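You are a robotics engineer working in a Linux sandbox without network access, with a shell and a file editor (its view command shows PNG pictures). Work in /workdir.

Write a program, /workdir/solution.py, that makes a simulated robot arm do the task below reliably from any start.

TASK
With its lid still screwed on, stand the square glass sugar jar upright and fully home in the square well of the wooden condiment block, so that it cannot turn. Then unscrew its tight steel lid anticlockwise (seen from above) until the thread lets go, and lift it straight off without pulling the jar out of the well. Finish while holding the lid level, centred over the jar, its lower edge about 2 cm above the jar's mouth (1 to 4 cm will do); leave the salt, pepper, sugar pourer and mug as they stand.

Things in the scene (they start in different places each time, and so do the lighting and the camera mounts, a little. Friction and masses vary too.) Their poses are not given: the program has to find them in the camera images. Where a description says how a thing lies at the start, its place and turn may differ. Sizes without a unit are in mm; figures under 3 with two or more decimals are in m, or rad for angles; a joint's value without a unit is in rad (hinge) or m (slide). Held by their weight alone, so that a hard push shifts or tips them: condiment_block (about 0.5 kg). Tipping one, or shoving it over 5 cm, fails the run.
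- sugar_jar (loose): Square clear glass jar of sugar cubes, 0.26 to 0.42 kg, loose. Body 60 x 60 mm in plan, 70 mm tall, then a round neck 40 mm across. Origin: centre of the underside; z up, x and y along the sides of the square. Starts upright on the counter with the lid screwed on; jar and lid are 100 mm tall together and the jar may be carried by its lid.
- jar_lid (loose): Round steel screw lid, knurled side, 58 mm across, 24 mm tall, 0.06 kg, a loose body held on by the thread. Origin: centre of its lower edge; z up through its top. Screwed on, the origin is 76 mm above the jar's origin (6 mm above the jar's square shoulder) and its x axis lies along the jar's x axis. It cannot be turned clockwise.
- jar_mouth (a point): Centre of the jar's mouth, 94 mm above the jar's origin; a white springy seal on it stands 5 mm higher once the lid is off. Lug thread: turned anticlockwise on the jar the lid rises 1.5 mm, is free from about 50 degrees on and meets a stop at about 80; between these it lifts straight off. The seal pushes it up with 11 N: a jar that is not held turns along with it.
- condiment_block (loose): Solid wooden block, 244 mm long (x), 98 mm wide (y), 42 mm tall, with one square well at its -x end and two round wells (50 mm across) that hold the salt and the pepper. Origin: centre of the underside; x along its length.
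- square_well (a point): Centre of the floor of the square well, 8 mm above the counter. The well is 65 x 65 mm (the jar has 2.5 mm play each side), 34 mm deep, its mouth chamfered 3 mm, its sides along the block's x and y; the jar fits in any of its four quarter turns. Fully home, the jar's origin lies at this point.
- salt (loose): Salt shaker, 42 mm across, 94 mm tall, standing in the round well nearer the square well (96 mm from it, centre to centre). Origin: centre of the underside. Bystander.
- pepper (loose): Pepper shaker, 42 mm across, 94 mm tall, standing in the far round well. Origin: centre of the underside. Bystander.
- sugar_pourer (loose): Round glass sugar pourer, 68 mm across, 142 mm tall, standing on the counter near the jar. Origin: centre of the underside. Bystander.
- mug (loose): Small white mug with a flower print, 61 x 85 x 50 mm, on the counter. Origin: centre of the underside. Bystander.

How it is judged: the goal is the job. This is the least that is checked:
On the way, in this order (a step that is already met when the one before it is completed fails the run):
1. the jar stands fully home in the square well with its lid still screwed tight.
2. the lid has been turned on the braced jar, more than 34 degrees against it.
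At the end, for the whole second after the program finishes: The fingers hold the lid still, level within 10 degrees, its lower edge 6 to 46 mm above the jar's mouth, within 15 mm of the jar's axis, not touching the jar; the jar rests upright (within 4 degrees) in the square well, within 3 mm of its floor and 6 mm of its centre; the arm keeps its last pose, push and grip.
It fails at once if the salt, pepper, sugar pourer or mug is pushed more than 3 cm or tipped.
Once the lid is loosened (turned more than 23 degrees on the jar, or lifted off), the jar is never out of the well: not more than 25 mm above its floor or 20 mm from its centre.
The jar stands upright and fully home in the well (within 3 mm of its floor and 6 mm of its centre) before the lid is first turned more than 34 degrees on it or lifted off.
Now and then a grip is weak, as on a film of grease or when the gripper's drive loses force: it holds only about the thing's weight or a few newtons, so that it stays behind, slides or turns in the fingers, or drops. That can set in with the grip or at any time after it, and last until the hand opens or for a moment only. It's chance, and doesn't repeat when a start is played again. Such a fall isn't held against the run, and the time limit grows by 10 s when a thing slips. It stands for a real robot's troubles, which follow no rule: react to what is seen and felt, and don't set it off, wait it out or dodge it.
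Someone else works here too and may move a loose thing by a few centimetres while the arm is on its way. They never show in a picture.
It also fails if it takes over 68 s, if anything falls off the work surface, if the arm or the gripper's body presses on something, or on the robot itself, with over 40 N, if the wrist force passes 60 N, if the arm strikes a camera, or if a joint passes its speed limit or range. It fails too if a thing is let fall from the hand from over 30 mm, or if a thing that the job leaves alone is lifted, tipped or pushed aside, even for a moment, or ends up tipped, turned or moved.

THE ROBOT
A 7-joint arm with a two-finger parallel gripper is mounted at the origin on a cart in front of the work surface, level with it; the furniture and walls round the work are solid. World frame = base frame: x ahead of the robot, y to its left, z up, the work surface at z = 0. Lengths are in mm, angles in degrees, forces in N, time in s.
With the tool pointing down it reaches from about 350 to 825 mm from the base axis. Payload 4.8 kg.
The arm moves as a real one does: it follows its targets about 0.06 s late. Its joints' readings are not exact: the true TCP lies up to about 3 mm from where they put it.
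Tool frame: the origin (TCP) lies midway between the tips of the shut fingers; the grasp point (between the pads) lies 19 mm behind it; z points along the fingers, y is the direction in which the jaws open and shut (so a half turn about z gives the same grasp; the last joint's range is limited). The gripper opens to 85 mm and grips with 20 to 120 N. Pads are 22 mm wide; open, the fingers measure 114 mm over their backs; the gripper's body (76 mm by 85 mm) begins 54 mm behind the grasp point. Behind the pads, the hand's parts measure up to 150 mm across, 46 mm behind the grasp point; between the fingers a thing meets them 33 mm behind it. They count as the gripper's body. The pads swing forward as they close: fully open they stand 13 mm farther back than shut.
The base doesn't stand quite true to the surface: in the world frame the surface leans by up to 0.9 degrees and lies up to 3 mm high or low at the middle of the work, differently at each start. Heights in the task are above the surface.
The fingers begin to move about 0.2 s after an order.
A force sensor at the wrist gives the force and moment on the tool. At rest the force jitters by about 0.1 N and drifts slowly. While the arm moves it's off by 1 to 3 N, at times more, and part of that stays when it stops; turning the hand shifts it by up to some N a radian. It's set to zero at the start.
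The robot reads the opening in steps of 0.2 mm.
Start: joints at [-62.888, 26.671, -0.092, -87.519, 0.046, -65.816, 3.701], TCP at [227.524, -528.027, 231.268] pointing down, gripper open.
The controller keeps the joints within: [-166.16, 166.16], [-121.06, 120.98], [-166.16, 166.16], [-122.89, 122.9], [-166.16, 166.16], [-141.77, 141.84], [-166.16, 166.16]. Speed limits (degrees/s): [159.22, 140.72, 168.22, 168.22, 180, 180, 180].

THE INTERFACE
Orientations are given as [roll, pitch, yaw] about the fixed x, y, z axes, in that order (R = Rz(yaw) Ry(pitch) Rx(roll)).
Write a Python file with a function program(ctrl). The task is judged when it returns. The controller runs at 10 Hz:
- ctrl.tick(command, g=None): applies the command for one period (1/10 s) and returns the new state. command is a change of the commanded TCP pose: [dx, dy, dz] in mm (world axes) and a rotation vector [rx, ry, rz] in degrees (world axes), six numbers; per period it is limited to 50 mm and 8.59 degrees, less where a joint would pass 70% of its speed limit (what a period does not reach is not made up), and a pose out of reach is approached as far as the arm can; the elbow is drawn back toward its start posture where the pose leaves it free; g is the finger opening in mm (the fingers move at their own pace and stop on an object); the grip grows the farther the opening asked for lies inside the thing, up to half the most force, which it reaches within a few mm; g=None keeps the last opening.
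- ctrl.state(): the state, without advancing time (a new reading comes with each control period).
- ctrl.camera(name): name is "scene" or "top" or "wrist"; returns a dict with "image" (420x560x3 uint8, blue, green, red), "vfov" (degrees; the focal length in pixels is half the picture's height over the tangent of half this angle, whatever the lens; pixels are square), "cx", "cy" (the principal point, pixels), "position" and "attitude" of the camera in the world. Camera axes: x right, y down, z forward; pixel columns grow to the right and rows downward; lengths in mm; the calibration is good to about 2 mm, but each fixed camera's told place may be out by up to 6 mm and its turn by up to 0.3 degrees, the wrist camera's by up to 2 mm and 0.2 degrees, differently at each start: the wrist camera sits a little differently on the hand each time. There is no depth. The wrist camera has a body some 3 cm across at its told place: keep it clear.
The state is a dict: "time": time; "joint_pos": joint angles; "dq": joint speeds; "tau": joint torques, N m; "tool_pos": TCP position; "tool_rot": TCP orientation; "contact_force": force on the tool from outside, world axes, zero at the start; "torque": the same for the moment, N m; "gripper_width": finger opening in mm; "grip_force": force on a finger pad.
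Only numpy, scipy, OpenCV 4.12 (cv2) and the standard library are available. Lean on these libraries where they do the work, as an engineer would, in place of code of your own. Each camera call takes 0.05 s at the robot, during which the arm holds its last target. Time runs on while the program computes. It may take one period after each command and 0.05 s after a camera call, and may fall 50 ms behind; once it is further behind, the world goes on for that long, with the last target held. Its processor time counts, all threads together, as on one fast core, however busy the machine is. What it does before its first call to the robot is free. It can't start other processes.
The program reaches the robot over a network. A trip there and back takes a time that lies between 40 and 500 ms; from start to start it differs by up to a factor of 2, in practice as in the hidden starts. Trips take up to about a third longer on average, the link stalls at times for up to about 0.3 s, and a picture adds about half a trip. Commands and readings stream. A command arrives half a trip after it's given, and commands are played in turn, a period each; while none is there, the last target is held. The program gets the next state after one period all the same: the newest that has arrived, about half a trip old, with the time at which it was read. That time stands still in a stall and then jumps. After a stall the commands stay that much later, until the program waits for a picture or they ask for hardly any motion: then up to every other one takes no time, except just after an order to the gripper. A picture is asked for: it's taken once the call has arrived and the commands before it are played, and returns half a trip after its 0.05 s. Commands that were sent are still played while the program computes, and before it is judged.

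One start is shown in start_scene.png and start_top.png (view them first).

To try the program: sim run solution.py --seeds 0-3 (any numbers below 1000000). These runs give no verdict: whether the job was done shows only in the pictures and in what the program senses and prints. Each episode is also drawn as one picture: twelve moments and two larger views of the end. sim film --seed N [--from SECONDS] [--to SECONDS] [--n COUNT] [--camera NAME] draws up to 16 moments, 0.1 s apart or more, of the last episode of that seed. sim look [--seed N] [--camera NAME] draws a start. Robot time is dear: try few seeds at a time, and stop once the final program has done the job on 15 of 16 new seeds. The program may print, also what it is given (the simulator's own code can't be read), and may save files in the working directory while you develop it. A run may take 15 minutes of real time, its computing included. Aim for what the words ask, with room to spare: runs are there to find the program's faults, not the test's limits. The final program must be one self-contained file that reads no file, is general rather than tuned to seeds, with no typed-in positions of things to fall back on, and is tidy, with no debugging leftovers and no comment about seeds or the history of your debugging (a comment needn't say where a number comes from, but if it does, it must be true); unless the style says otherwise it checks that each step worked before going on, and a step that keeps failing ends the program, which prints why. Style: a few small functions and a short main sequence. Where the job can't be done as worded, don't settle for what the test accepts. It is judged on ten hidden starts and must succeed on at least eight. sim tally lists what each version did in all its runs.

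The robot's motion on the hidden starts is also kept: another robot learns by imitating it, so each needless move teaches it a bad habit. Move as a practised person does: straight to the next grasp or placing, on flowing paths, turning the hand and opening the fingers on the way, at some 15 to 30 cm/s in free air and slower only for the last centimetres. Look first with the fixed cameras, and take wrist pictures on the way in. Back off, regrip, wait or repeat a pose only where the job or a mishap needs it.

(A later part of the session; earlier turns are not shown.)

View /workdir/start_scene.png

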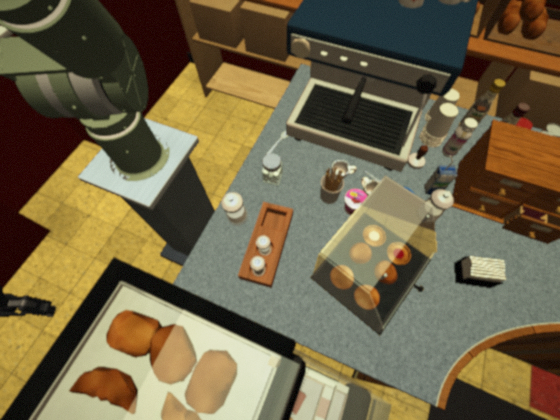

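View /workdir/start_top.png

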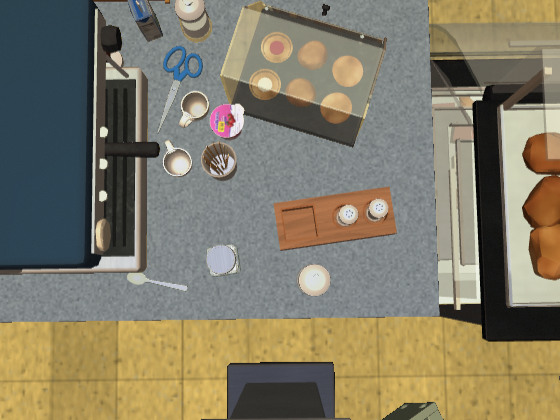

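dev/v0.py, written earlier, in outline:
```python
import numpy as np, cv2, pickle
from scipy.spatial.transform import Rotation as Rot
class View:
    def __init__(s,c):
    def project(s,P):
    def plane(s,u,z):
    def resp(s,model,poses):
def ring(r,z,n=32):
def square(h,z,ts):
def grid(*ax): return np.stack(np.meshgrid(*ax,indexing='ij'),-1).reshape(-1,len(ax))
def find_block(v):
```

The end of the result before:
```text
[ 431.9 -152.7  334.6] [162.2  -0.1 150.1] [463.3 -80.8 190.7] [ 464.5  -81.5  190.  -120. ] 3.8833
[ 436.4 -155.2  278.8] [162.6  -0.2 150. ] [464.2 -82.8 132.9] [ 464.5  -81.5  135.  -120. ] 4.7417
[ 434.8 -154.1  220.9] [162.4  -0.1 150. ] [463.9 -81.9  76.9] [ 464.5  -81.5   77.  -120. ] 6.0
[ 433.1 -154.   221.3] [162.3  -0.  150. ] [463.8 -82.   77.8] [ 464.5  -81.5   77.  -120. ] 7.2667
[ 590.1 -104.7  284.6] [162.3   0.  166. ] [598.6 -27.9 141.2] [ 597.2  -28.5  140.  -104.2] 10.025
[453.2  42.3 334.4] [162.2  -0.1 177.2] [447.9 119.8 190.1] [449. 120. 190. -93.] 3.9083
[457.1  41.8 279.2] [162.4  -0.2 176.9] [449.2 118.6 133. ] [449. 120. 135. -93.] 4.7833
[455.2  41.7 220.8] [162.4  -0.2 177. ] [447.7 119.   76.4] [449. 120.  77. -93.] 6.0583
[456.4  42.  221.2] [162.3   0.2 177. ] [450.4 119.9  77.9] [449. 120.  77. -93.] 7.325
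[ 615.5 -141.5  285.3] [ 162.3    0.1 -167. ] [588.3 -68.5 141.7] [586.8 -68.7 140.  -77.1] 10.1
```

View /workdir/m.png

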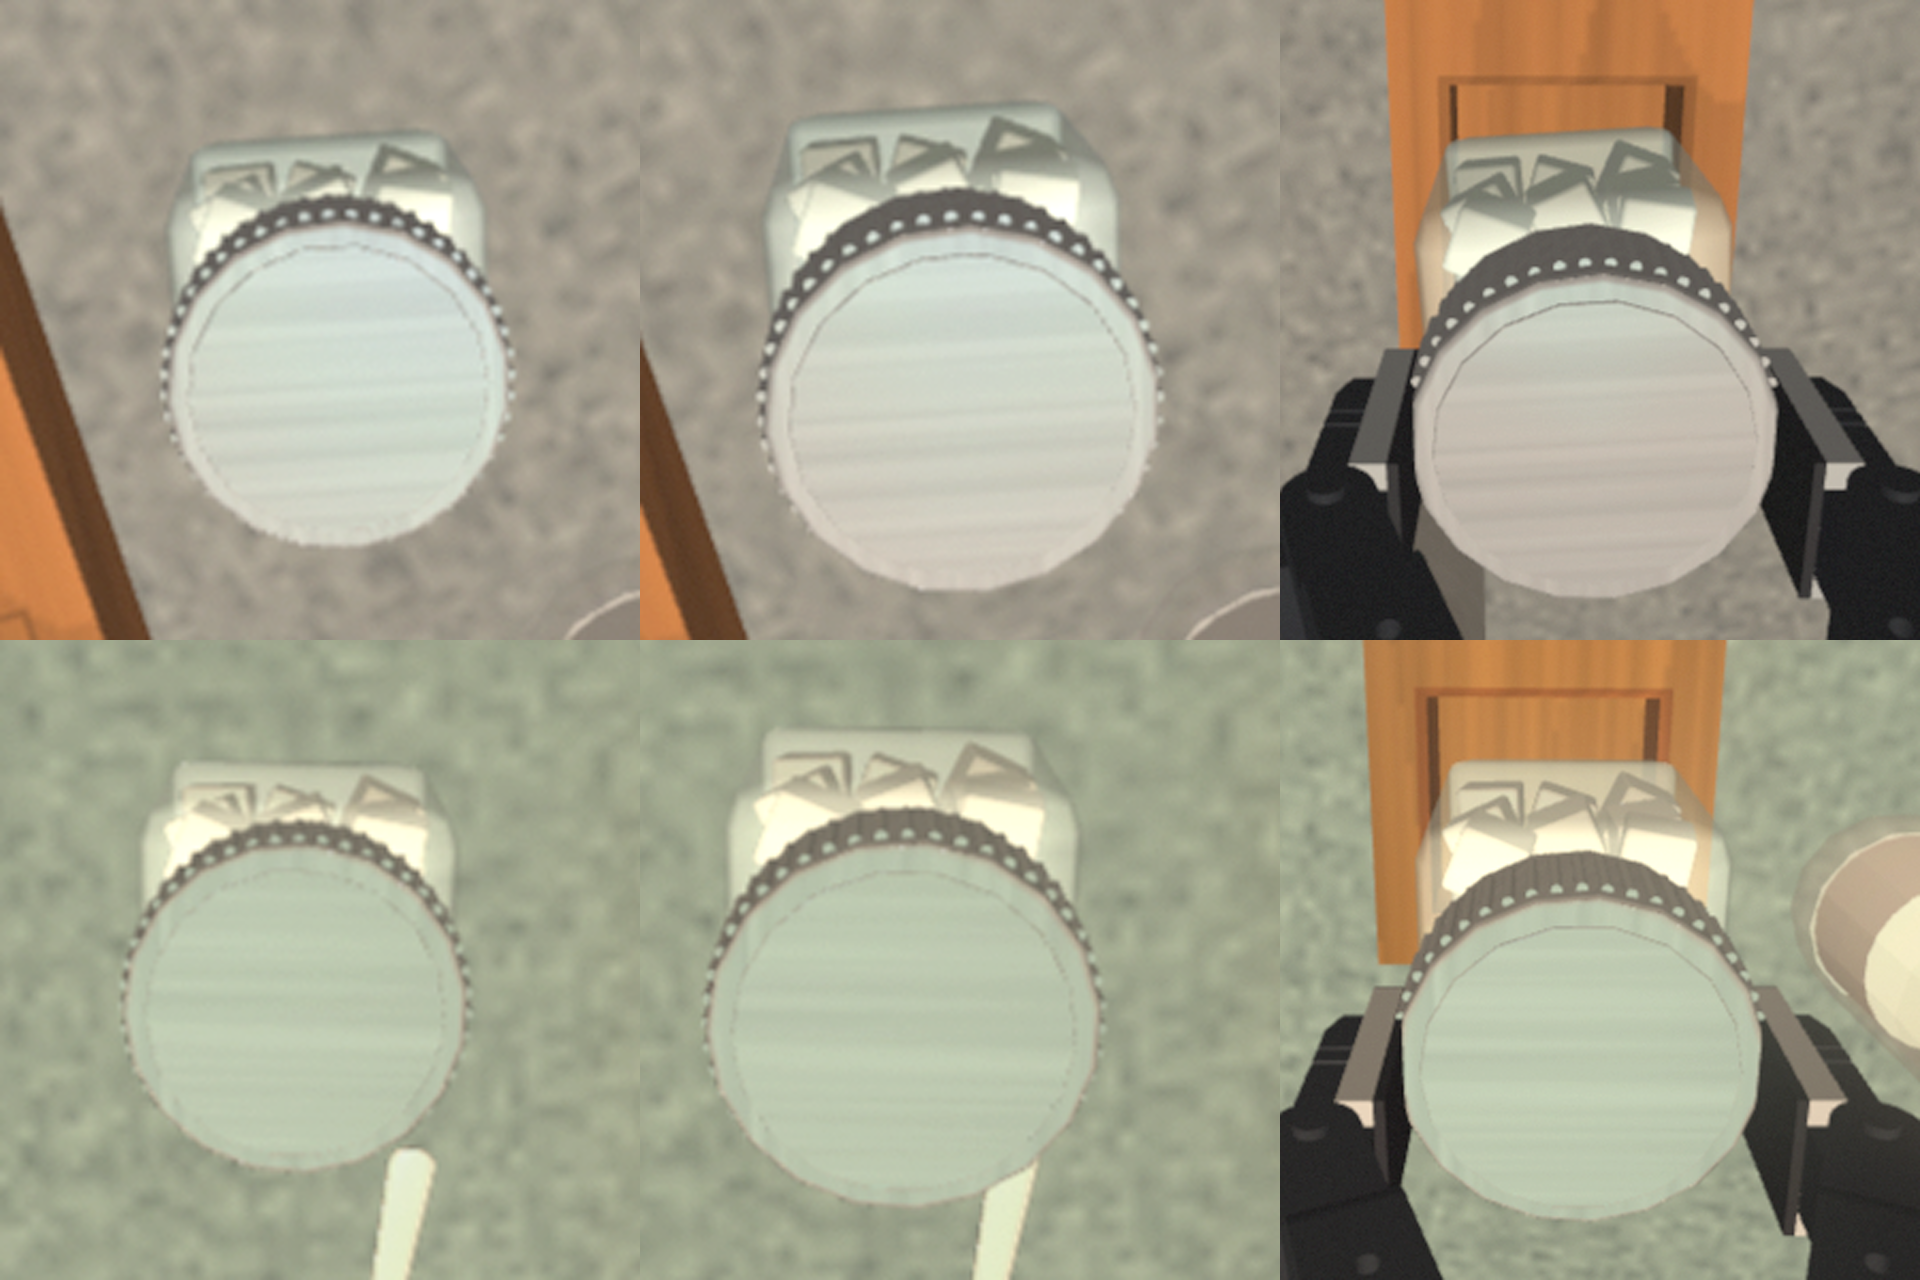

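```bash
cd /workdir/dev; cat > t2.py <<'E'
from v0 import *
np.set_printoptions(precision=1,suppress=True,linewidth=200)
def fit(v,model,p,step,n=8):
    p=np.array(p,float);step=np.array(step,float)
    G=grid(*[np.arange(-2,3) if s else [0] for s in step])
    for i in range(n):
        H=p+G*step;sc=v.resp(model,H).mean(1);p=H[sc.argmax()];step=step*.65
    return p,sc.max()
def line(a,b,n):
    a,b=np.array(a,float),np.array(b,float)
    return a+(b-a)*(np.linspace(0,1,n)[:,None,None]+np.array([0,.01])[:,None])
def draw(v,m,p,k=3):
    im=cv2.resize(cv2.convertScaleAbs(v.image,alpha=1.4),None,fx=k,fy=k,interpolation=cv2.INTER_CUBIC)
    P=Rot.from_euler('z',p[3],degrees=True).apply(m[:,0])+p[:3]
    for u in v.project(P): cv2.circle(im,tuple(((u+.5)*k-.5).round().astype(int)),1,(255,0,0),-1)
    return im
if __name__=='__main__':
  I=[]
  for f in ('e_464_-81','e_449_120'):
    p,l=pickle.load(open(f'../data/{f}.pkl','rb'))
    for r in (27,27.5,28):
      for c in p[1:5]:
        v=View(c);m=ring(r,100,64)
        G=np.r_[c['cmd'][:2],0,0]+grid(np.arange(-10,11),np.arange(-10,11),[-4,0,4],[0]);g=G[v.resp(m,G).mean(1).argmax()]
        q,s=fit(v,m,g,[.5,.5,1.5,0]);print(r,q,round(s,2),end=' | ')
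      print()
    m=np.concatenate([line([-36,s*49,42],[120,s*49,42],25) for s in (1,-1)]+[line([35.5,-33,42],[35.5,33,42],20),line([32.5,-30,39],[32.5,30,39],20),ring(25,42,40)+[96,0,0]]+[line([10,s*32.5,39],[30,s*32.5,39],5) for s in (1,-1)])
    for c in p[5:7]:
        v=View(c);G=np.r_[c['cmd'][:2],0,c['cmd'][3]]+grid(np.arange(-14,15),np.arange(-14,15),[-3,0,3],[-1,0,1]);g=G[v.resp(m,G).mean(1).argmax()]
        q,s=fit(v,m,g,[.5,.5,1.5,.5]);print('well',q,s,c['cmd'])
    I.append(draw(v,m,q)[:900,400:1300])
    v=View(p[0]);b=find_block(v);m=np.concatenate([square(35.5,42,np.arange(-30,31,5)),ring(25,42,40)+[96,0,0]])
    a=np.radians(b[2]);e=np.array([np.cos(a),np.sin(a)])
    print([(o,round(v.resp(m,np.r_[b[1]-o*e,0,b[2]]).mean(),2)) for o in range(68,80)])
  cv2.imwrite('../m.png',np.hstack(I))
E
python3 t2.py
```

View /workdir/m.png

```text
27 [461.7 -85.1  11.    0. ] 0.66 | 27 [463.2 -80.5   2.4   0. ] 0.43 | 27 [463.8 -78.5   1.    0. ] 0.41 | 27 [463.  -78.2   1.    0. ] 0.42 | 
27.5 [462.2 -83.8   7.    0. ] 0.66 | 27.5 [461.9 -84.    6.8   0. ] 0.63 | 27.5 [461.4 -84.3   6.4   0. ] 0.58 | 27.5 [460.6 -83.9   6.6   0. ] 0.66 | 
28 [462.8 -82.5   2.7   0. ] 0.66 | 28 [462.4 -82.7   3.6   0. ] 0.63 | 28 [462.  -83.    4.3   0. ] 0.58 | 28 [461.  -83.    4.8   0. ] 0.66 | 
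well [ 595.4  -30.1    4.6 -104.2] 0.4343563 [ 597.2  -28.5  140.  -104.2]
well [ 595.4  -30.1    4.6 -104.2] 0.4181093 [ 597.2  -28.5  114.5 -104.2]
[(68, np.float32(0.46)), (69, np.float32(0.49)), (70, np.float32(0.51)), (71, np.float32(0.54)), (72, np.float32(0.56)), (73, np.float32(0.58)), (74, np.float32(0.56)), (75, np.float32(0.54)), (76, np.float32(0.53)), (77, np.float32(0.53)), (78, np.float32(0.5)), (79, np.float32(0.44))]
27 [456.  112.8  10.4   0. ] 0.53 | 27 [455.9 112.7   8.8   0. ] 0.53 | 27 [455.6 112.4   7.2   0. ] 0.52 | 27 [451.5 113.7   6.7   0. ] 0.58 | 
27.5 [456.1 114.1   6.3   0. ] 0.53 | 27.5 [455.9 113.9   5.8   0. ] 0.53 | 27.5 [455.6 113.7   5.1   0. ] 0.52 | 27.5 [451.4 115.1   4.6   0. ] 0.58 | 
28 [456.1 115.4   2.3   0. ] 0.53 | 28 [455.9 115.3   2.5   0. ] 0.53 | 28 [455.6 115.    3.    0. ] 0.52 | 28 [451.3 116.4   2.5   0. ] 0.58 | 
well [594.5 -78.    0.2 -77.3] 0.4114001 [586.8 -68.7 140.  -77.1]
well [594.5 -78.    0.9 -77.3] 0.40986553 [586.8 -68.7 114.5 -77.1]
[(68, np.float32(0.37)), (69, np.float32(0.39)), (70, np.float32(0.42)), (71, np.float32(0.45)), (72, np.float32(0.46)), (73, np.float32(0.46)), (74, np.float32(0.45)), (75, np.float32(0.43)), (76, np.float32(0.39)), (77, np.float32(0.35)), (78, np.float32(0.33)), (79, np.float32(0.31))]
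```

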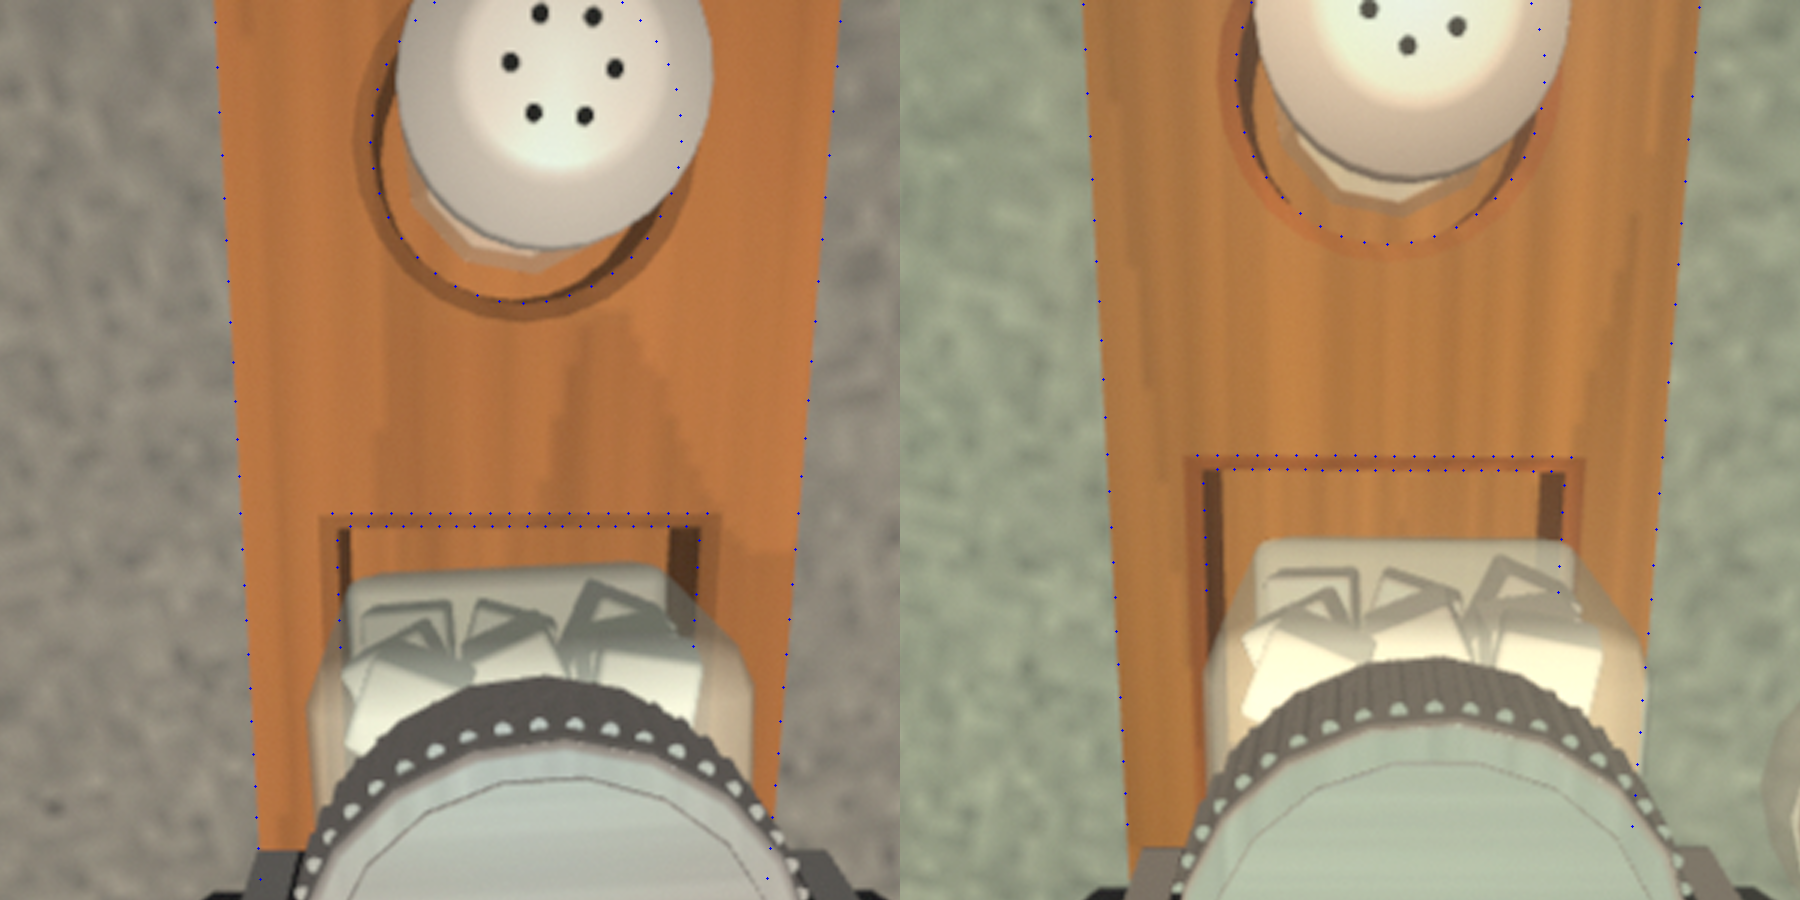

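```bash
cd /workdir; cat > solution.py <<'E'
"""Stand the sugar jar in the block's square well, unscrew its lid and hold it above the jar.

A pose is [x, y, z, yaw] in mm and degrees; the hand always points straight down.
A model is a set of short edge pieces, shape (n, 2, 3), in the frame of its thing.
"""
import cv2
import numpy as np
from scipy.interpolate import BPoly
from scipy.spatial.transform import Rotation

LID_TOP, LID_EDGE, MOUTH = 100, 76, 94    # heights on the jar
RIM, FLOOR = 42, 8                        # heights on the block
WELL_FROM_CENTRE, SALT_FROM_WELL, PEPPER_FROM_WELL = 73, 96, 158
GRIP_HEIGHT = 77                          # TCP above the jar's underside when holding the lid
LOOK_HEIGHT = 135                         # the same when looking at the jar
HOVER = 18                                # the carried jar's clearance over the block
FREE_TURN = 65                            # midway between thread release and its stop
OPEN, SHUT = 85, 40
TCP_IN_CAMERA = np.array([10.7, 30.0, 160.0])
TRIES = 4


class Failed(Exception):
    """A step cannot be done; the message says why."""


def up(z, yaw=0):
    return np.array([0, 0, z, yaw], float)


def wrap(angle, period, centre=0):
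    return (angle - centre + period / 2) % period - period / 2 + centre


def along(pose, x):
    """The pose shifted along its own x axis."""
    a = np.radians(pose[3])
    return pose + x * np.array([np.cos(a), np.sin(a), 0, 0])


def grid(*axes):
    return np.stack(np.meshgrid(*axes, indexing="ij"), -1).reshape(-1, len(axes))


# ---------------------------------------------------------------- seeing

def line(a, b, n):
    return a + np.subtract(b, a) * (np.linspace(0, 1, n)[:, None, None] + [[0], [0.01]])


def ring(radius, z, n, x=0):
    a = np.linspace(0, 2 * np.pi, n, endpoint=False)[:, None] + [0, 0.01]
    return np.stack([x + radius * np.cos(a), radius * np.sin(a), np.full_like(a, z)], -1)


def four_sides(*edges):
    turns = Rotation.from_euler("z", [0, 90, 180, 270], degrees=True).as_matrix()
    return np.concatenate([edge @ turn for edge in edges for turn in turns])


LID = ring(28, LID_TOP, 48)
SHOULDER = four_sides(line([30, 16, 68], [30, 25, 68], 4), line([30, -16, 68], [30, -25, 68], 4))
BODY = np.concatenate([SHOULDER, four_sides(line([30, -24, 2], [30, 24, 2], 16))])
WELL = np.concatenate([
    line([-36, 49, RIM], [120, 49, RIM], 20), line([-36, -49, RIM], [120, -49, RIM], 20),
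    four_sides(line([35.5, -30, RIM], [35.5, 30, RIM], 12),
               line([32.5, -30, RIM - 3], [32.5, 30, RIM - 3], 12)),
    ring(28, RIM, 32, SALT_FROM_WELL), ring(25, RIM - 3, 32, SALT_FROM_WELL)])


class View:
    """One calibrated picture, to which edge models can be fitted."""

    def __init__(self, shot):
        self.image, self.position = shot["image"], np.asarray(shot["position"])
        self.axes = Rotation.from_euler("xyz", shot["attitude"], degrees=True).as_matrix()
        self.focal = len(self.image) / 2 / np.tan(np.radians(shot["vfov"] / 2))
        self.centre = np.array([shot["cx"], shot["cy"]])
        smooth = cv2.GaussianBlur(self.image.astype(np.float32), (0, 0), 0.7)
        gx, gy = (cv2.Sobel(smooth, -1, *d, scale=1 / 8) for d in ((1, 0), (0, 1)))
        mean = np.full((1, 3), 1 / 3)
        self.sharp = cv2.merge([cv2.transform(g, mean) for g in (gx * gx, gx * gy, gy * gy)])
        self.soft = cv2.GaussianBlur(self.sharp, (0, 0), 1.5)

    def project(self, points):
        q = (points - self.position) @ self.axes
        return (q[..., :2] / q[..., 2:] * self.focal + self.centre).astype(np.float32)

    def on_plane(self, pixels, z):
        rays = np.c_[(pixels - self.centre) / self.focal, np.ones(len(pixels))] @ self.axes.T
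        return self.position + rays * (z - self.position[2]) / rays[:, 2:]

    def score(self, model, poses, tensor):
        """How well the picture's edges follow the model at each pose, from -1 to 1."""
        turns = Rotation.from_euler("z", -poses[:, 3], degrees=True).as_matrix()
        start, end = (self.project(model[:, i] @ turns + poses[:, None, :3]) for i in (0, 1))
        tx, ty = cv2.split(end - start)
        xx, xy, yy = cv2.split(cv2.remap(tensor, start, None, cv2.INTER_LINEAR))
        across = (xx * ty * ty - 2 * xy * tx * ty + yy * tx * tx) / (tx * tx + ty * ty + 1e-12)
        edge = np.sqrt(abs(across)) - np.sqrt(abs(xx + yy - across))
        return (edge / (abs(edge) + 6)).mean(1)

    def fit(self, model, guess, span, step=(2, 2, 5, 3)):
        """Coarse-to-fine search within guess +- span; returns the best pose and its score."""
        step = np.where(span, step, 0.0)
        poses = guess + grid(*[np.arange(-a, a + 0.1, s) if a else [0] for a, s in zip(span, step)])
        near = grid(*[(-s, 0, s) if s else [0] for s in step])
        for level in range(1, 9):
            scores = self.score(model, poses, self.soft if level < 3 else self.sharp)
            best = poses[np.argsort(-scores)[:5]]
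            poses = (best[:, None] + near * 0.65 ** level).reshape(-1, 4)
        return best[0], scores.max()

    def grain(self, lid):
        """Direction of the brush marks on the lid's top, which lie along a side of a tight jar."""
        xy = np.arange(-22, 22.1, 0.4)
        spots = grid(xy, xy, [LID_TOP]).reshape(len(xy), len(xy), 3)
        grey = cv2.cvtColor(self.image.astype(np.float32), cv2.COLOR_BGR2GRAY)
        patch = cv2.remap(grey, self.project(spots + lid[:3]), None, cv2.INTER_LINEAR)
        patch = cv2.GaussianBlur(patch, (0, 0), 1.5) - cv2.GaussianBlur(patch, (0, 0), 4)
        gx, gy = np.gradient(patch)
        inside = np.hypot(spots[..., 0], spots[..., 1]) < 17
        return np.degrees(np.angle(((gx + 1j * gy)[inside] ** 2).sum())) / 2
E
cat > dev/t3.py <<'E'
import sys,pickle,time;sys.path.insert(0,'..')
from solution import *
np.set_printoptions(precision=1,suppress=True,linewidth=200)
for f in ('e_464_-81','e_449_120'):
    p,l=pickle.load(open(f'../data/{f}.pkl','rb'))
    for c in p[1:7]:
        t=time.process_time();v=View(c);g=c['cmd']*[1,1,0,0]+up(max(0,c['cmd'][2]-77) if c['s']['gripper_width']<70 else 0)+[20,-15,0,0]
        q,s=v.fit(LID,g,(50,50,5,0));t1=time.process_time()-t
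        b,sb=v.fit(BODY,q,(0,0,0,45));b2,sb2=v.fit(BODY,b,(2,2,0,3))
        print(q,round(s,2),b[3].round(1),round(sb,2),b2,round(sb2,2),'grain',wrap(v.grain(q),90).round(1),round(t1,2),round(time.process_time()-t,2),(c['s']['tool_pos']-v.position)@v.axes)
        if c['cmd'][0]>550:
            t=time.process_time();print('   well',v.fit(WELL,c['cmd']*[1,1,0,1],(16,16,5,3)),time.process_time()-t)
d=pickle.load(open('../data/c0.pkl','rb'));v=View(d['wrist']);print((d['s']['tool_pos']-v.position)@v.axes, (Rotation.from_euler('xyz',d['s']['tool_rot'],degrees=True).inv()*Rotation.from_matrix(v.axes)).as_euler('xyz',degrees=True))
E
cd dev; OMP_NUM_THREADS=1 python3 t3.py
```

```text
[462.6 -82.8   2.5   0. ] 0.66 -31.3 0.16 [464.9 -79.4   2.5 -28.8] 0.24 grain -26.9 0.08 0.09 [  8.3  30.3 160.8]
[462.6 -82.2   2.7   0. ] 0.6 -23.9 0.1 [463.  -79.    2.7 -27.7] 0.19 grain -26.9 0.04 0.05 [ 11.6  29.6 162.2]
[462.3 -82.1   3.7   0. ] 0.57 -31.0 0.09 [464.7 -80.    3.7 -32.1] 0.13 grain -27.0 0.04 0.05 [ 10.6  29.9 160.6]
[461.  -82.9   4.6   0. ] 0.65 -33.7 0.08 [463.6 -80.1   4.6 -32.9] 0.14 grain -27.3 0.04 0.05 [  9.4  30.6 160.4]
[597.4 -28.4  68.    0. ] 0.66 -17.8 0.09 [600.5 -26.   68.  -11. ] 0.19 grain -10.9 0.04 0.05 [ 10.3  29.4 160. ]
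   well (array([ 595.2,  -30.1,    5. , -104. ]), np.float32(0.32277316)) 0.07893897999999999
[596.2 -32.4  43.9   0. ] 0.63 -17.0 0.15 [595.5 -34.4  43.9 -19. ] 0.2 grain -11.0 0.04 0.05 [ 10.6  30.1 160. ]
   well (array([ 595.2,  -30.1,    3.9, -104.2]), np.float32(0.3040508)) 0.08250808399999998
[456.  114.9   2.5   0. ] 0.57 -12.2 0.13 [456.9 117.7   2.5  -4.8] 0.22 grain -4.6 0.04 0.05 [  8.9  29.4 160.9]
[455.8 114.9   2.7   0. ] 0.53 -13.3 0.11 [454.4 117.8   2.7  -5.5] 0.2 grain -4.6 0.04 0.05 [ 11.6  28.5 162.5]
[455.7 115.2   2.7   0. ] 0.48 -10.0 0.09 [452.6 117.8   2.7  -4.4] 0.15 grain -4.8 0.04 0.05 [ 11.1  29.6 160.8]
[451.3 116.5   2.5   0. ] 0.57 -11.1 0.1 [449.5 118.4   2.5  -5.4] 0.14 grain -3.5 0.05 0.06 [ 10.4  30.1 160. ]
[590.  -71.6  66.6   0. ] 0.6 7.3 0.14 [590.4 -69.6  66.6  11.4] 0.22 grain 13.4 0.04 0.05 [ 10.3  30.  160.2]
   well (array([594.5, -78.1,   2.4, -77.2]), np.float32(0.26601362)) 0.08214471500000009
[590.2 -73.3  42.    0. ] 0.58 3.1 0.1 [590.9 -70.   42.   10. ] 0.2 grain 13.4 0.04 0.05 [ 10.6  30.1 160. ]
   well (array([594.6, -77.9,   1.2, -77.4]), np.float32(0.2710001)) 0.09171008499999989
[ 10.6  30.2 160. ] [-17.6   0.   90. ]
```

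```bash
cd /workdir/dev; cat > t4.py <<'E'
import sys,pickle,time;sys.path.insert(0,'..')
from solution import *
np.set_printoptions(precision=2,suppress=True,linewidth=200)
hs=np.arange(24,32,.5);print(hs)
for f in ('e_464_-81','e_449_120'):
    p,l=pickle.load(open(f'../data/{f}.pkl','rb'))
    for c in p[1:4]+p[5:6]:
        v=View(c);g=c['cmd']*[1,1,0,0]+up(max(0,c['cmd'][2]-77) if c['s']['gripper_width']<70 else 0)
        q,s=v.fit(LID,g,(20,20,5,0));q[3]=wrap(v.grain(q),90,c['cmd'][3])
        print('bot',np.array([v.score(line([h,-22,0],[h,22,0],20),q[None],v.sharp)[0] for h in hs]))
        print('  sh',np.array([v.score(np.concatenate([line([17,s*h,68],[25,s*h,68],6) for s in (1,-1)]),q[None],v.sharp)[0] for h in hs]))
E
OMP_NUM_THREADS=1 python3 t4.py
```

```text
[24.  24.5 25.  25.5 26.  26.5 27.  27.5 28.  28.5 29.  29.5 30.  30.5 31.  31.5]
bot [0.32 0.4  0.45 0.48 0.51 0.48 0.39 0.28 0.3  0.33 0.28 0.15 0.04 0.02 0.03 0.06]
  sh [ 0.27  0.23  0.23  0.22  0.21  0.24  0.33  0.44  0.51  0.52  0.45  0.29  0.16  0.05 -0.02 -0.01]
bot [ 0.3   0.39  0.44  0.47  0.48  0.49  0.42  0.3   0.3   0.35  0.28  0.12  0.   -0.    0.03  0.04]
  sh [0.19 0.23 0.17 0.14 0.1  0.13 0.25 0.4  0.51 0.52 0.41 0.24 0.12 0.04 0.03 0.06]
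bot [ 0.34  0.39  0.4   0.43  0.45  0.43  0.32  0.3   0.37  0.29  0.09 -0.03 -0.01  0.01  0.03  0.04]
  sh [ 0.05  0.09  0.1   0.1   0.13  0.16  0.27  0.37  0.43  0.37  0.26  0.17  0.1   0.01 -0.03 -0.04]
bot [ 0.4   0.43  0.45  0.47  0.49  0.55  0.57  0.48  0.27  0.02 -0.06 -0.07 -0.07 -0.07 -0.07 -0.07]
  sh [0.1  0.08 0.02 0.04 0.07 0.14 0.3  0.45 0.48 0.46 0.44 0.26 0.09 0.05 0.05 0.05]
bot [ 0.17  0.18  0.27  0.35  0.41  0.51  0.53  0.5   0.38  0.19  0.09  0.07  0.04  0.01 -0.   -0.01]
  sh [ 0.36  0.29  0.21  0.16  0.14  0.22  0.35  0.49  0.54  0.52  0.4   0.23  0.04 -0.01 -0.02  0.  ]
bot [ 0.16  0.21  0.27  0.34  0.45  0.51  0.51  0.41  0.21  0.11  0.07  0.03 -0.   -0.   -0.   -0.01]
  sh [0.29 0.2  0.12 0.06 0.07 0.17 0.32 0.47 0.54 0.49 0.33 0.08 0.01 0.05 0.06 0.04]
bot [0.15 0.18 0.22 0.28 0.39 0.48 0.48 0.36 0.14 0.08 0.03 0.01 0.01 0.   0.   0.  ]
  sh [ 0.08  0.03  0.01  0.03  0.03  0.07  0.21  0.42  0.53  0.44  0.16  0.05 -0.01  0.01  0.02  0.02]
bot [ 0.14  0.15  0.21  0.33  0.46  0.56  0.6   0.57  0.45  0.26  0.04 -0.09 -0.11 -0.11 -0.11 -0.11]
  sh [ 0.2   0.11  0.32  0.35  0.17  0.22  0.28  0.35  0.44  0.47  0.34  0.16  0.09  0.02 -0.01 -0.  ]
```

```bash
cd /workdir; python3 - <<'E'
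s=open('solution.py').read()
s=s.replace('''SHOULDER = four_sides(line([30, 16, 68], [30, 25, 68], 4), line([30, -16, 68], [30, -25, 68], 4))
BODY = np.concatenate([SHOULDER, four_sides(line([30, -24, 2], [30, 24, 2], 16))])
''','''SHOULDER = four_sides(line([29, 16, 68], [29, 24, 68], 3), line([29, -16, 68], [29, -24, 68], 3))
''').replace("[10.7, 30.0, 160.0]","[10.6, 30.2, 160.0]")
s+='''

def find_well(view):
    """The square well's pose on the counter, x toward the salt, from the overhead picture."""
    wood = cv2.inRange(cv2.cvtColor(view.image, cv2.COLOR_BGR2HSV), (4, 110, 50), (18, 255, 255))
    outlines = cv2.findContours(wood, cv2.RETR_EXTERNAL, cv2.CHAIN_APPROX_NONE)[0]
    boxes = [cv2.minAreaRect(view.on_plane(o[:, 0], RIM)[:, :2].astype(np.float32))
             for o in outlines if len(o) > 100]
    boxes = [b for b in boxes if abs(max(b[1]) - 244) < 20 and abs(min(b[1]) - 98) < 15]
    if not boxes:
        raise Failed("the condiment block is not in the overhead picture")
    centre, size, yaw = boxes[0]
    yaw += 90 * (size[0] < size[1])
    ends = [along(np.array([*centre, 0, wrap(yaw + turn, 360)]), -WELL_FROM_CENTRE) for turn in (0, 180)]
    return max(ends, key=lambda end: view.fit(WELL, end, (2, 2, 0, 0))[1])


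def find_jar(view, well):
    """The jar (a disc with square shoulders) and the other round things near the block."""
    spots = grid(np.arange(-220, 120, 3), np.arange(-250, 300, 3), [0], [0]) + well * [1, 1, 0, 0]
    scores = view.score(LID[::3], spots, view.soft)
    discs = []
    for _ in range(8):
        spot = spots[scores.argmax()]
        scores[np.linalg.norm(spots - spot, axis=1) < 40] = -1
        pose = view.fit(np.concatenate([LID[::2], SHOULDER]), spot, (4, 4, 0, 45), (2, 2, 0, 5))[0]
        roundness, squareness = (view.score(m, pose[None], view.sharp)[0] for m in (LID, SHOULDER))
        if roundness > 0.25:
            discs.append((squareness, pose))
    discs.sort(key=lambda disc: -disc[0])
    if not discs or discs[0][0] < 0.3:
        raise Failed("the jar is not in the overhead picture")
    return discs[0][1], [pose for _, pose in discs[1:]]


def find_lid(view, guess, span):
    """Pose of a jar that would carry the lid as seen, with the lid's yaw; None if it isn't seen."""
    pose, score = view.fit(LID, guess, (*span, 0))
    print("lid", pose.round(1), score, view.grain(pose))
    if score < 0.35:
        return None
    pose[3] = wrap(view.grain(pose), 90, guess[3])
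    return pose


# ---------------------------------------------------------------- moving

class Arm:
    """Keeps the commanded pose and the newest readings."""

    def __init__(self, ctrl):
        self.ctrl, self.state = ctrl, ctrl.state()
        self.target = self.pose

    pose = property(lambda self: np.r_[self.state["tool_pos"], self.state["tool_rot"][2]])
    force = property(lambda self: np.array(self.state["contact_force"]))
    holding = property(lambda self: 50 < self.state["gripper_width"] < 62)

    def step(self, change=(0, 0, 0, 0), opening=None):
        self.target = self.target + change
        self.state = self.ctrl.tick([*change[:3], 0, 0, change[3]], opening)

    def wait(self, done, ticks, opening=None):
        for _ in range(ticks):
            self.step(opening=opening)
            if done():
                return True
        return False

    def glide(self, *points, speed=280, stop=lambda: False):
        """Follow the Bezier curve to the last point, easing in and out; False if stopped."""
        path = bezier(self.target, *points)
        gone = np.r_[0, np.linalg.norm(np.diff(path * [1, 1, 1, 4], axis=0), axis=1).cumsum()]
        pace = np.clip(np.sqrt(2 * 500 * np.minimum(gone, gone[-1] - gone)), 10, speed)
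        times = np.r_[0, (2 * np.diff(gone) / (pace[1:] + pace[:-1])).cumsum()]
        for t in np.linspace(0, times[-1], int(times[-1] * 10) + 2)[1:]:
            self.step([np.interp(t, times, axis) for axis in path.T] - self.target)
            if stop():
                return False
        return True

    def look(self):
        """A wrist picture, and the hand's pose at the moment it was taken."""
        view = View(self.ctrl.camera("wrist"))
        self.state = self.ctrl.state()
        return view, np.r_[view.position + view.axes @ TCP_IN_CAMERA, self.target[3]]


def bezier(*points):
    return BPoly(np.array(points, float)[:, None], [0, 1])(np.linspace(0, 1, 100))


def carry_path(start, end, obstacles):
    """Control points for rising, then crossing with the least bend that clears the obstacles."""
    top = np.r_[start[:2], end[2] + 8, start[3]]
    side = np.array([start[1] - end[1], end[0] - start[0], 0, 0])
    side /= np.linalg.norm(side) + 1e-9

    def cost(bend):
        path = bezier(start, *points(bend))
        gap = min(np.linalg.norm(path[:, :2] - at[:2], axis=1).min() - r for at, r in obstacles)
        return abs(bend) - 30 * min(gap, 68)

    def points(bend):
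        return top, top, (top + end) / 2 + bend * side, end

    return points(min(range(-150, 151, 10), key=cost))


# ---------------------------------------------------------------- the job

def grip(arm, jar):
    """Come down round the lid and close on it."""
    goal = np.r_[jar[:2], jar[2] + GRIP_HEIGHT, wrap(jar[3], 90, arm.target[3])]
    above = np.r_[goal[:2], arm.target[2], goal[3]]
    free = arm.force[2]
    if not arm.glide(above, above, goal, speed=120, stop=lambda: arm.force[2] - free > 10):
        return False
    return arm.wait(lambda: arm.holding and arm.state["grip_force"] > 40, 12, SHUT)


def insert(arm, goal):
    """Lower the held jar to the well's floor, giving way to the chamfer; True once it is home."""
    mouth = goal + up(RIM - FLOOR + 3)
    arm.glide(np.r_[goal[:2], arm.target[2], goal[3]], mouth, speed=100)
    free = arm.force
    for _ in range(70):
        push, left = arm.force - free, arm.pose[2] - goal[2]
        if not arm.holding or push[2] > 9:
            break
        lead = np.clip(left - 1, 3.5, 12) if left < RIM - FLOOR - 4 else 4
        drop = np.clip(arm.target[2] - (arm.pose[2] - lead), 0, 5 if lead > 4 else 1.5)
        arm.step([*give(push), -drop, 0])
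    print("insert", left, push)
    return arm.holding and left < 6, free


def give(push):
    """Sideways step that yields to a force beyond the sensor's drift."""
    return np.clip(0.05 * (push[:2] - np.clip(push[:2], -3, 3)), -0.5, 0.5)


def unscrew(arm, angle, free):
    for turn in np.diff(angle * bezier([0], [0], [0.3], [1], [1])[::3, 0]):
        push = arm.force - free
        arm.step([*give(push), np.clip(0.015 * (push[2] - 14), -0.4, 0.6), turn])


def program(ctrl):
    arm = Arm(ctrl)
    view = View(ctrl.camera("top"))
    well = find_well(view)
    jar, others = find_jar(view, well)
    jar[3] = wrap(jar[3], 90, well[3])
    print("top", jar.round(1), well.round(1), np.round(others))
    arm.glide(arm.target + [0, 280, 80, 0], jar + up(250), jar + up(LOOK_HEIGHT))
    seen = find_lid(arm.look()[0], jar, (50, 50, 5))
    well[:3] += (seen - jar)[:3] if np.linalg.norm((seen - jar)[:2]) < 12 else [0, 0, seen[2]]
    jar = seen
    print(grip(arm, jar))
    obstacles = [(at, 34) for at in others] + [(along(well, x), 21) for x in (SALT_FROM_WELL, PEPPER_FROM_WELL)]
    hover = along(well, -3) + up(RIM + HOVER + GRIP_HEIGHT)
    if not arm.glide(*carry_path(arm.target, hover, obstacles), speed=220, stop=lambda: not arm.holding):
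        print("lost"); arm.wait(lambda: False, 5, OPEN); arm.look(); return
    view, hand = arm.look()
    jar = find_lid(view, hand - up(GRIP_HEIGHT), (8, 8, 10))
    well, score = view.fit(WELL, well, (16, 16, 5, 3))
    print("well", well.round(1), score, (jar - hand).round(1))
    ok, free = insert(arm, well + up(FLOOR) + hand - jar)
    if not ok:
        arm.look(); return
    unscrew(arm, FREE_TURN + 5, free)
    view, hand = arm.look()
    jar = find_lid(view, hand - up(GRIP_HEIGHT), (8, 8, 10))
    print(jar - hand, jar - well)
    arm.glide(arm.target + up(38), speed=50)
    view, hand = arm.look()
    jar = find_lid(view, hand - up(GRIP_HEIGHT), (8, 8, 10))
    print(jar - hand, jar - well)
'''
open('solution.py','w').write(s)
E
cat > dev/rec.py <<'E'

_program = program
def program(ctrl):
    import pickle
    class P:
        log=[];pics=[];cmd=None
        def state(s): return ctrl.state()
        def tick(s,c,g=None):
            st=ctrl.tick(c,g);s.cmd=s.cmd+np.array([c[0],c[1],c[2],c[5]]);s.log.append((s.cmd,g,st));return st
        def camera(s,n):
            c=ctrl.camera(n);s.pics.append(dict(c,name=n,cmd=s.cmd,s=ctrl.state()));return c
    p=P();st=ctrl.state();p.cmd=np.r_[st['tool_pos'],st['tool_rot'][2]]
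    try: _program(p)
    finally:
        k=int(abs(p.pics[0]['position'][0]*1000))%100000
        print('REC',k);pickle.dump((p.pics,p.log),open(f'/workdir/data/r{k}.pkl','wb'))
E
cat > dev/run.sh <<'E'
cd /workdir; cat solution.py dev/rec.py > dev/recorded.py; sim run dev/recorded.py --seeds $1 | grep -v -e '^  printed'
E
cat > dev/show.py <<'E'
import sys,pickle,numpy as np
np.set_printoptions(precision=1,suppress=True,linewidth=200,floatmode='fixed')
p,l=pickle.load(open(f'/workdir/data/r{sys.argv[1]}.pkl','rb'))
a,b=map(float,sys.argv[2:4])
for c,g,s in l:
    if a<=s['time']<=b: print(f"{s['time']:.2f}",c,g,np.r_[s['tool_pos'],s['tool_rot'][2]],s['contact_force'],f"{s['torque'][2]:.2f} {s['gripper_width']:.1f} {s['grip_force']:.0f}")
E
cat > dev/pics.py <<'E'
import sys,pickle,numpy as np,cv2
R=[[c['image'] for c in pickle.load(open(f'/workdir/data/r{k}.pkl','rb'))[0][1:]] for k in sys.argv[1:]]
I=[]
for r in R: I+=r+[r[0]*0]*(-len(r)%4)
cv2.imwrite('/workdir/m.png',np.vstack([np.hstack(I[i:i+4]) for i in range(0,len(I),4)]))
E
cat > dev/t5.py <<'E'
import sys,pickle,time,glob;sys.path.insert(0,'/workdir')
from solution import *
np.set_printoptions(precision=1,suppress=True,linewidth=200)
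for i in range(12):
    t=time.process_time();v=View(pickle.load(open(f'/workdir/data/c{i}.pkl','rb'))['top']);w=find_well(v);j,o=find_jar(v,w)
    print(w,j,v.score(SHOULDER,np.array([j]+o),v.sharp)*10,[tuple(map(int,x[:2])) for x in o],round(time.process_time()-t,2))
E
OMP_NUM_THREADS=1 python3 dev/t5.py
```

```text
[ 596.7  -30.5    0.  -104.2] [464.2 -81.3   0.  -24.4] [6.9 5.7 2.9 2.8 2.5 2.4 2.2 0.7] [(592, -30), (686, 190), (553, -177), (443, 54), (662, 239), (673, 94), (569, -118)] 0.14
[587.3 -70.6   0.  -77.1] [448.9 120.1   0.   -3.6] [5.9 3.7 3.2 3.1 2.6 1.9] [(684, 110), (613, -223), (465, -58), (681, 196), (598, -166)] 0.11
[576.8 -30.6   0.  -87.6] [471.   71.    0.   40.5] [6.2 2.8 2.5 2.2 2.2 1.9 1. ] [(421, -50), (466, 218), (679, 184), (665, 92), (577, -182), (572, -121)] 0.1
[ 606.9  -51.7    0.  -101.8] [468.3 -70.3   0.   11.6] [6.8 3.  3.  2.3 2.2 1.8 1.6] [(472, 225), (486, 108), (568, -199), (691, 190), (576, -145), (675, 96)] 0.1
[576.  -30.4   0.  -96.4] [446.3 -85.1   0.   26. ] [7.5 3.7 3.  2.3 2.1 1.6] [(454, 130), (692, 175), (550, -185), (553, -131), (668, 97)] 0.1
[ 643.3  -74.8    0.  -102.2] [454.1 119.4   0.  -11.5] [6.6 4.1 3.8 3.3 3.  2.8 1.9 0.8] [(684, 107), (739, -147), (764, 99), (480, -77), (677, 189), (603, -226), (613, -170)] 0.1
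[612.5 -62.7   0.  -93.4] [ 484.8 -123.2    0.    18.5] [6.6 3.3 3.  2.1 1.8 1.7] [(438, 112), (594, -213), (679, 181), (668, 95), (599, -150)] 0.1
[569.4 -65.2   0.  -97.7] [445.6  87.4   0.    3.1] [7.1 3.5 3.2 2.5 1.7 1.6] [(449, -63), (538, -218), (683, 181), (546, -164), (667, 96)] 0.1
[583.    2.3   0.  -82.1] [451.6 -68.4   0.   22.1] [7.5 3.7 3.4 2.9 2.5 2.1 1.7] [(700, 191), (465, 95), (474, 226), (599, -151), (674, 97), (591, -99)] 0.09
[576.3 -27.1   0.  -81.8] [427.6  65.    0.   -2.7] [7.2 3.3 3.1 2.9 2.1 1.7 1.6] [(424, -89), (663, 232), (590, -182), (674, 178), (669, 91), (579, -125)] 0.09
[ 607.4  -99.6    0.  -100.2] [465.1 113.3   0.   34.9] [6.4 5.2 3.3 3.  2.9 2.4 2.2 1.7] [(602, -95), (570, -250), (422, -336), (464, -44), (679, 186), (580, -195), (670, 98)] 0.12
[ 542.4  -87.8    0.  -103.5] [508.6  44.7   0.    8.3] [6.8 3.3 2.5 2.3 1.6 0.8] [(500, -242), (667, 178), (432, -65), (659, 94), (516, -171)] 0.1
```

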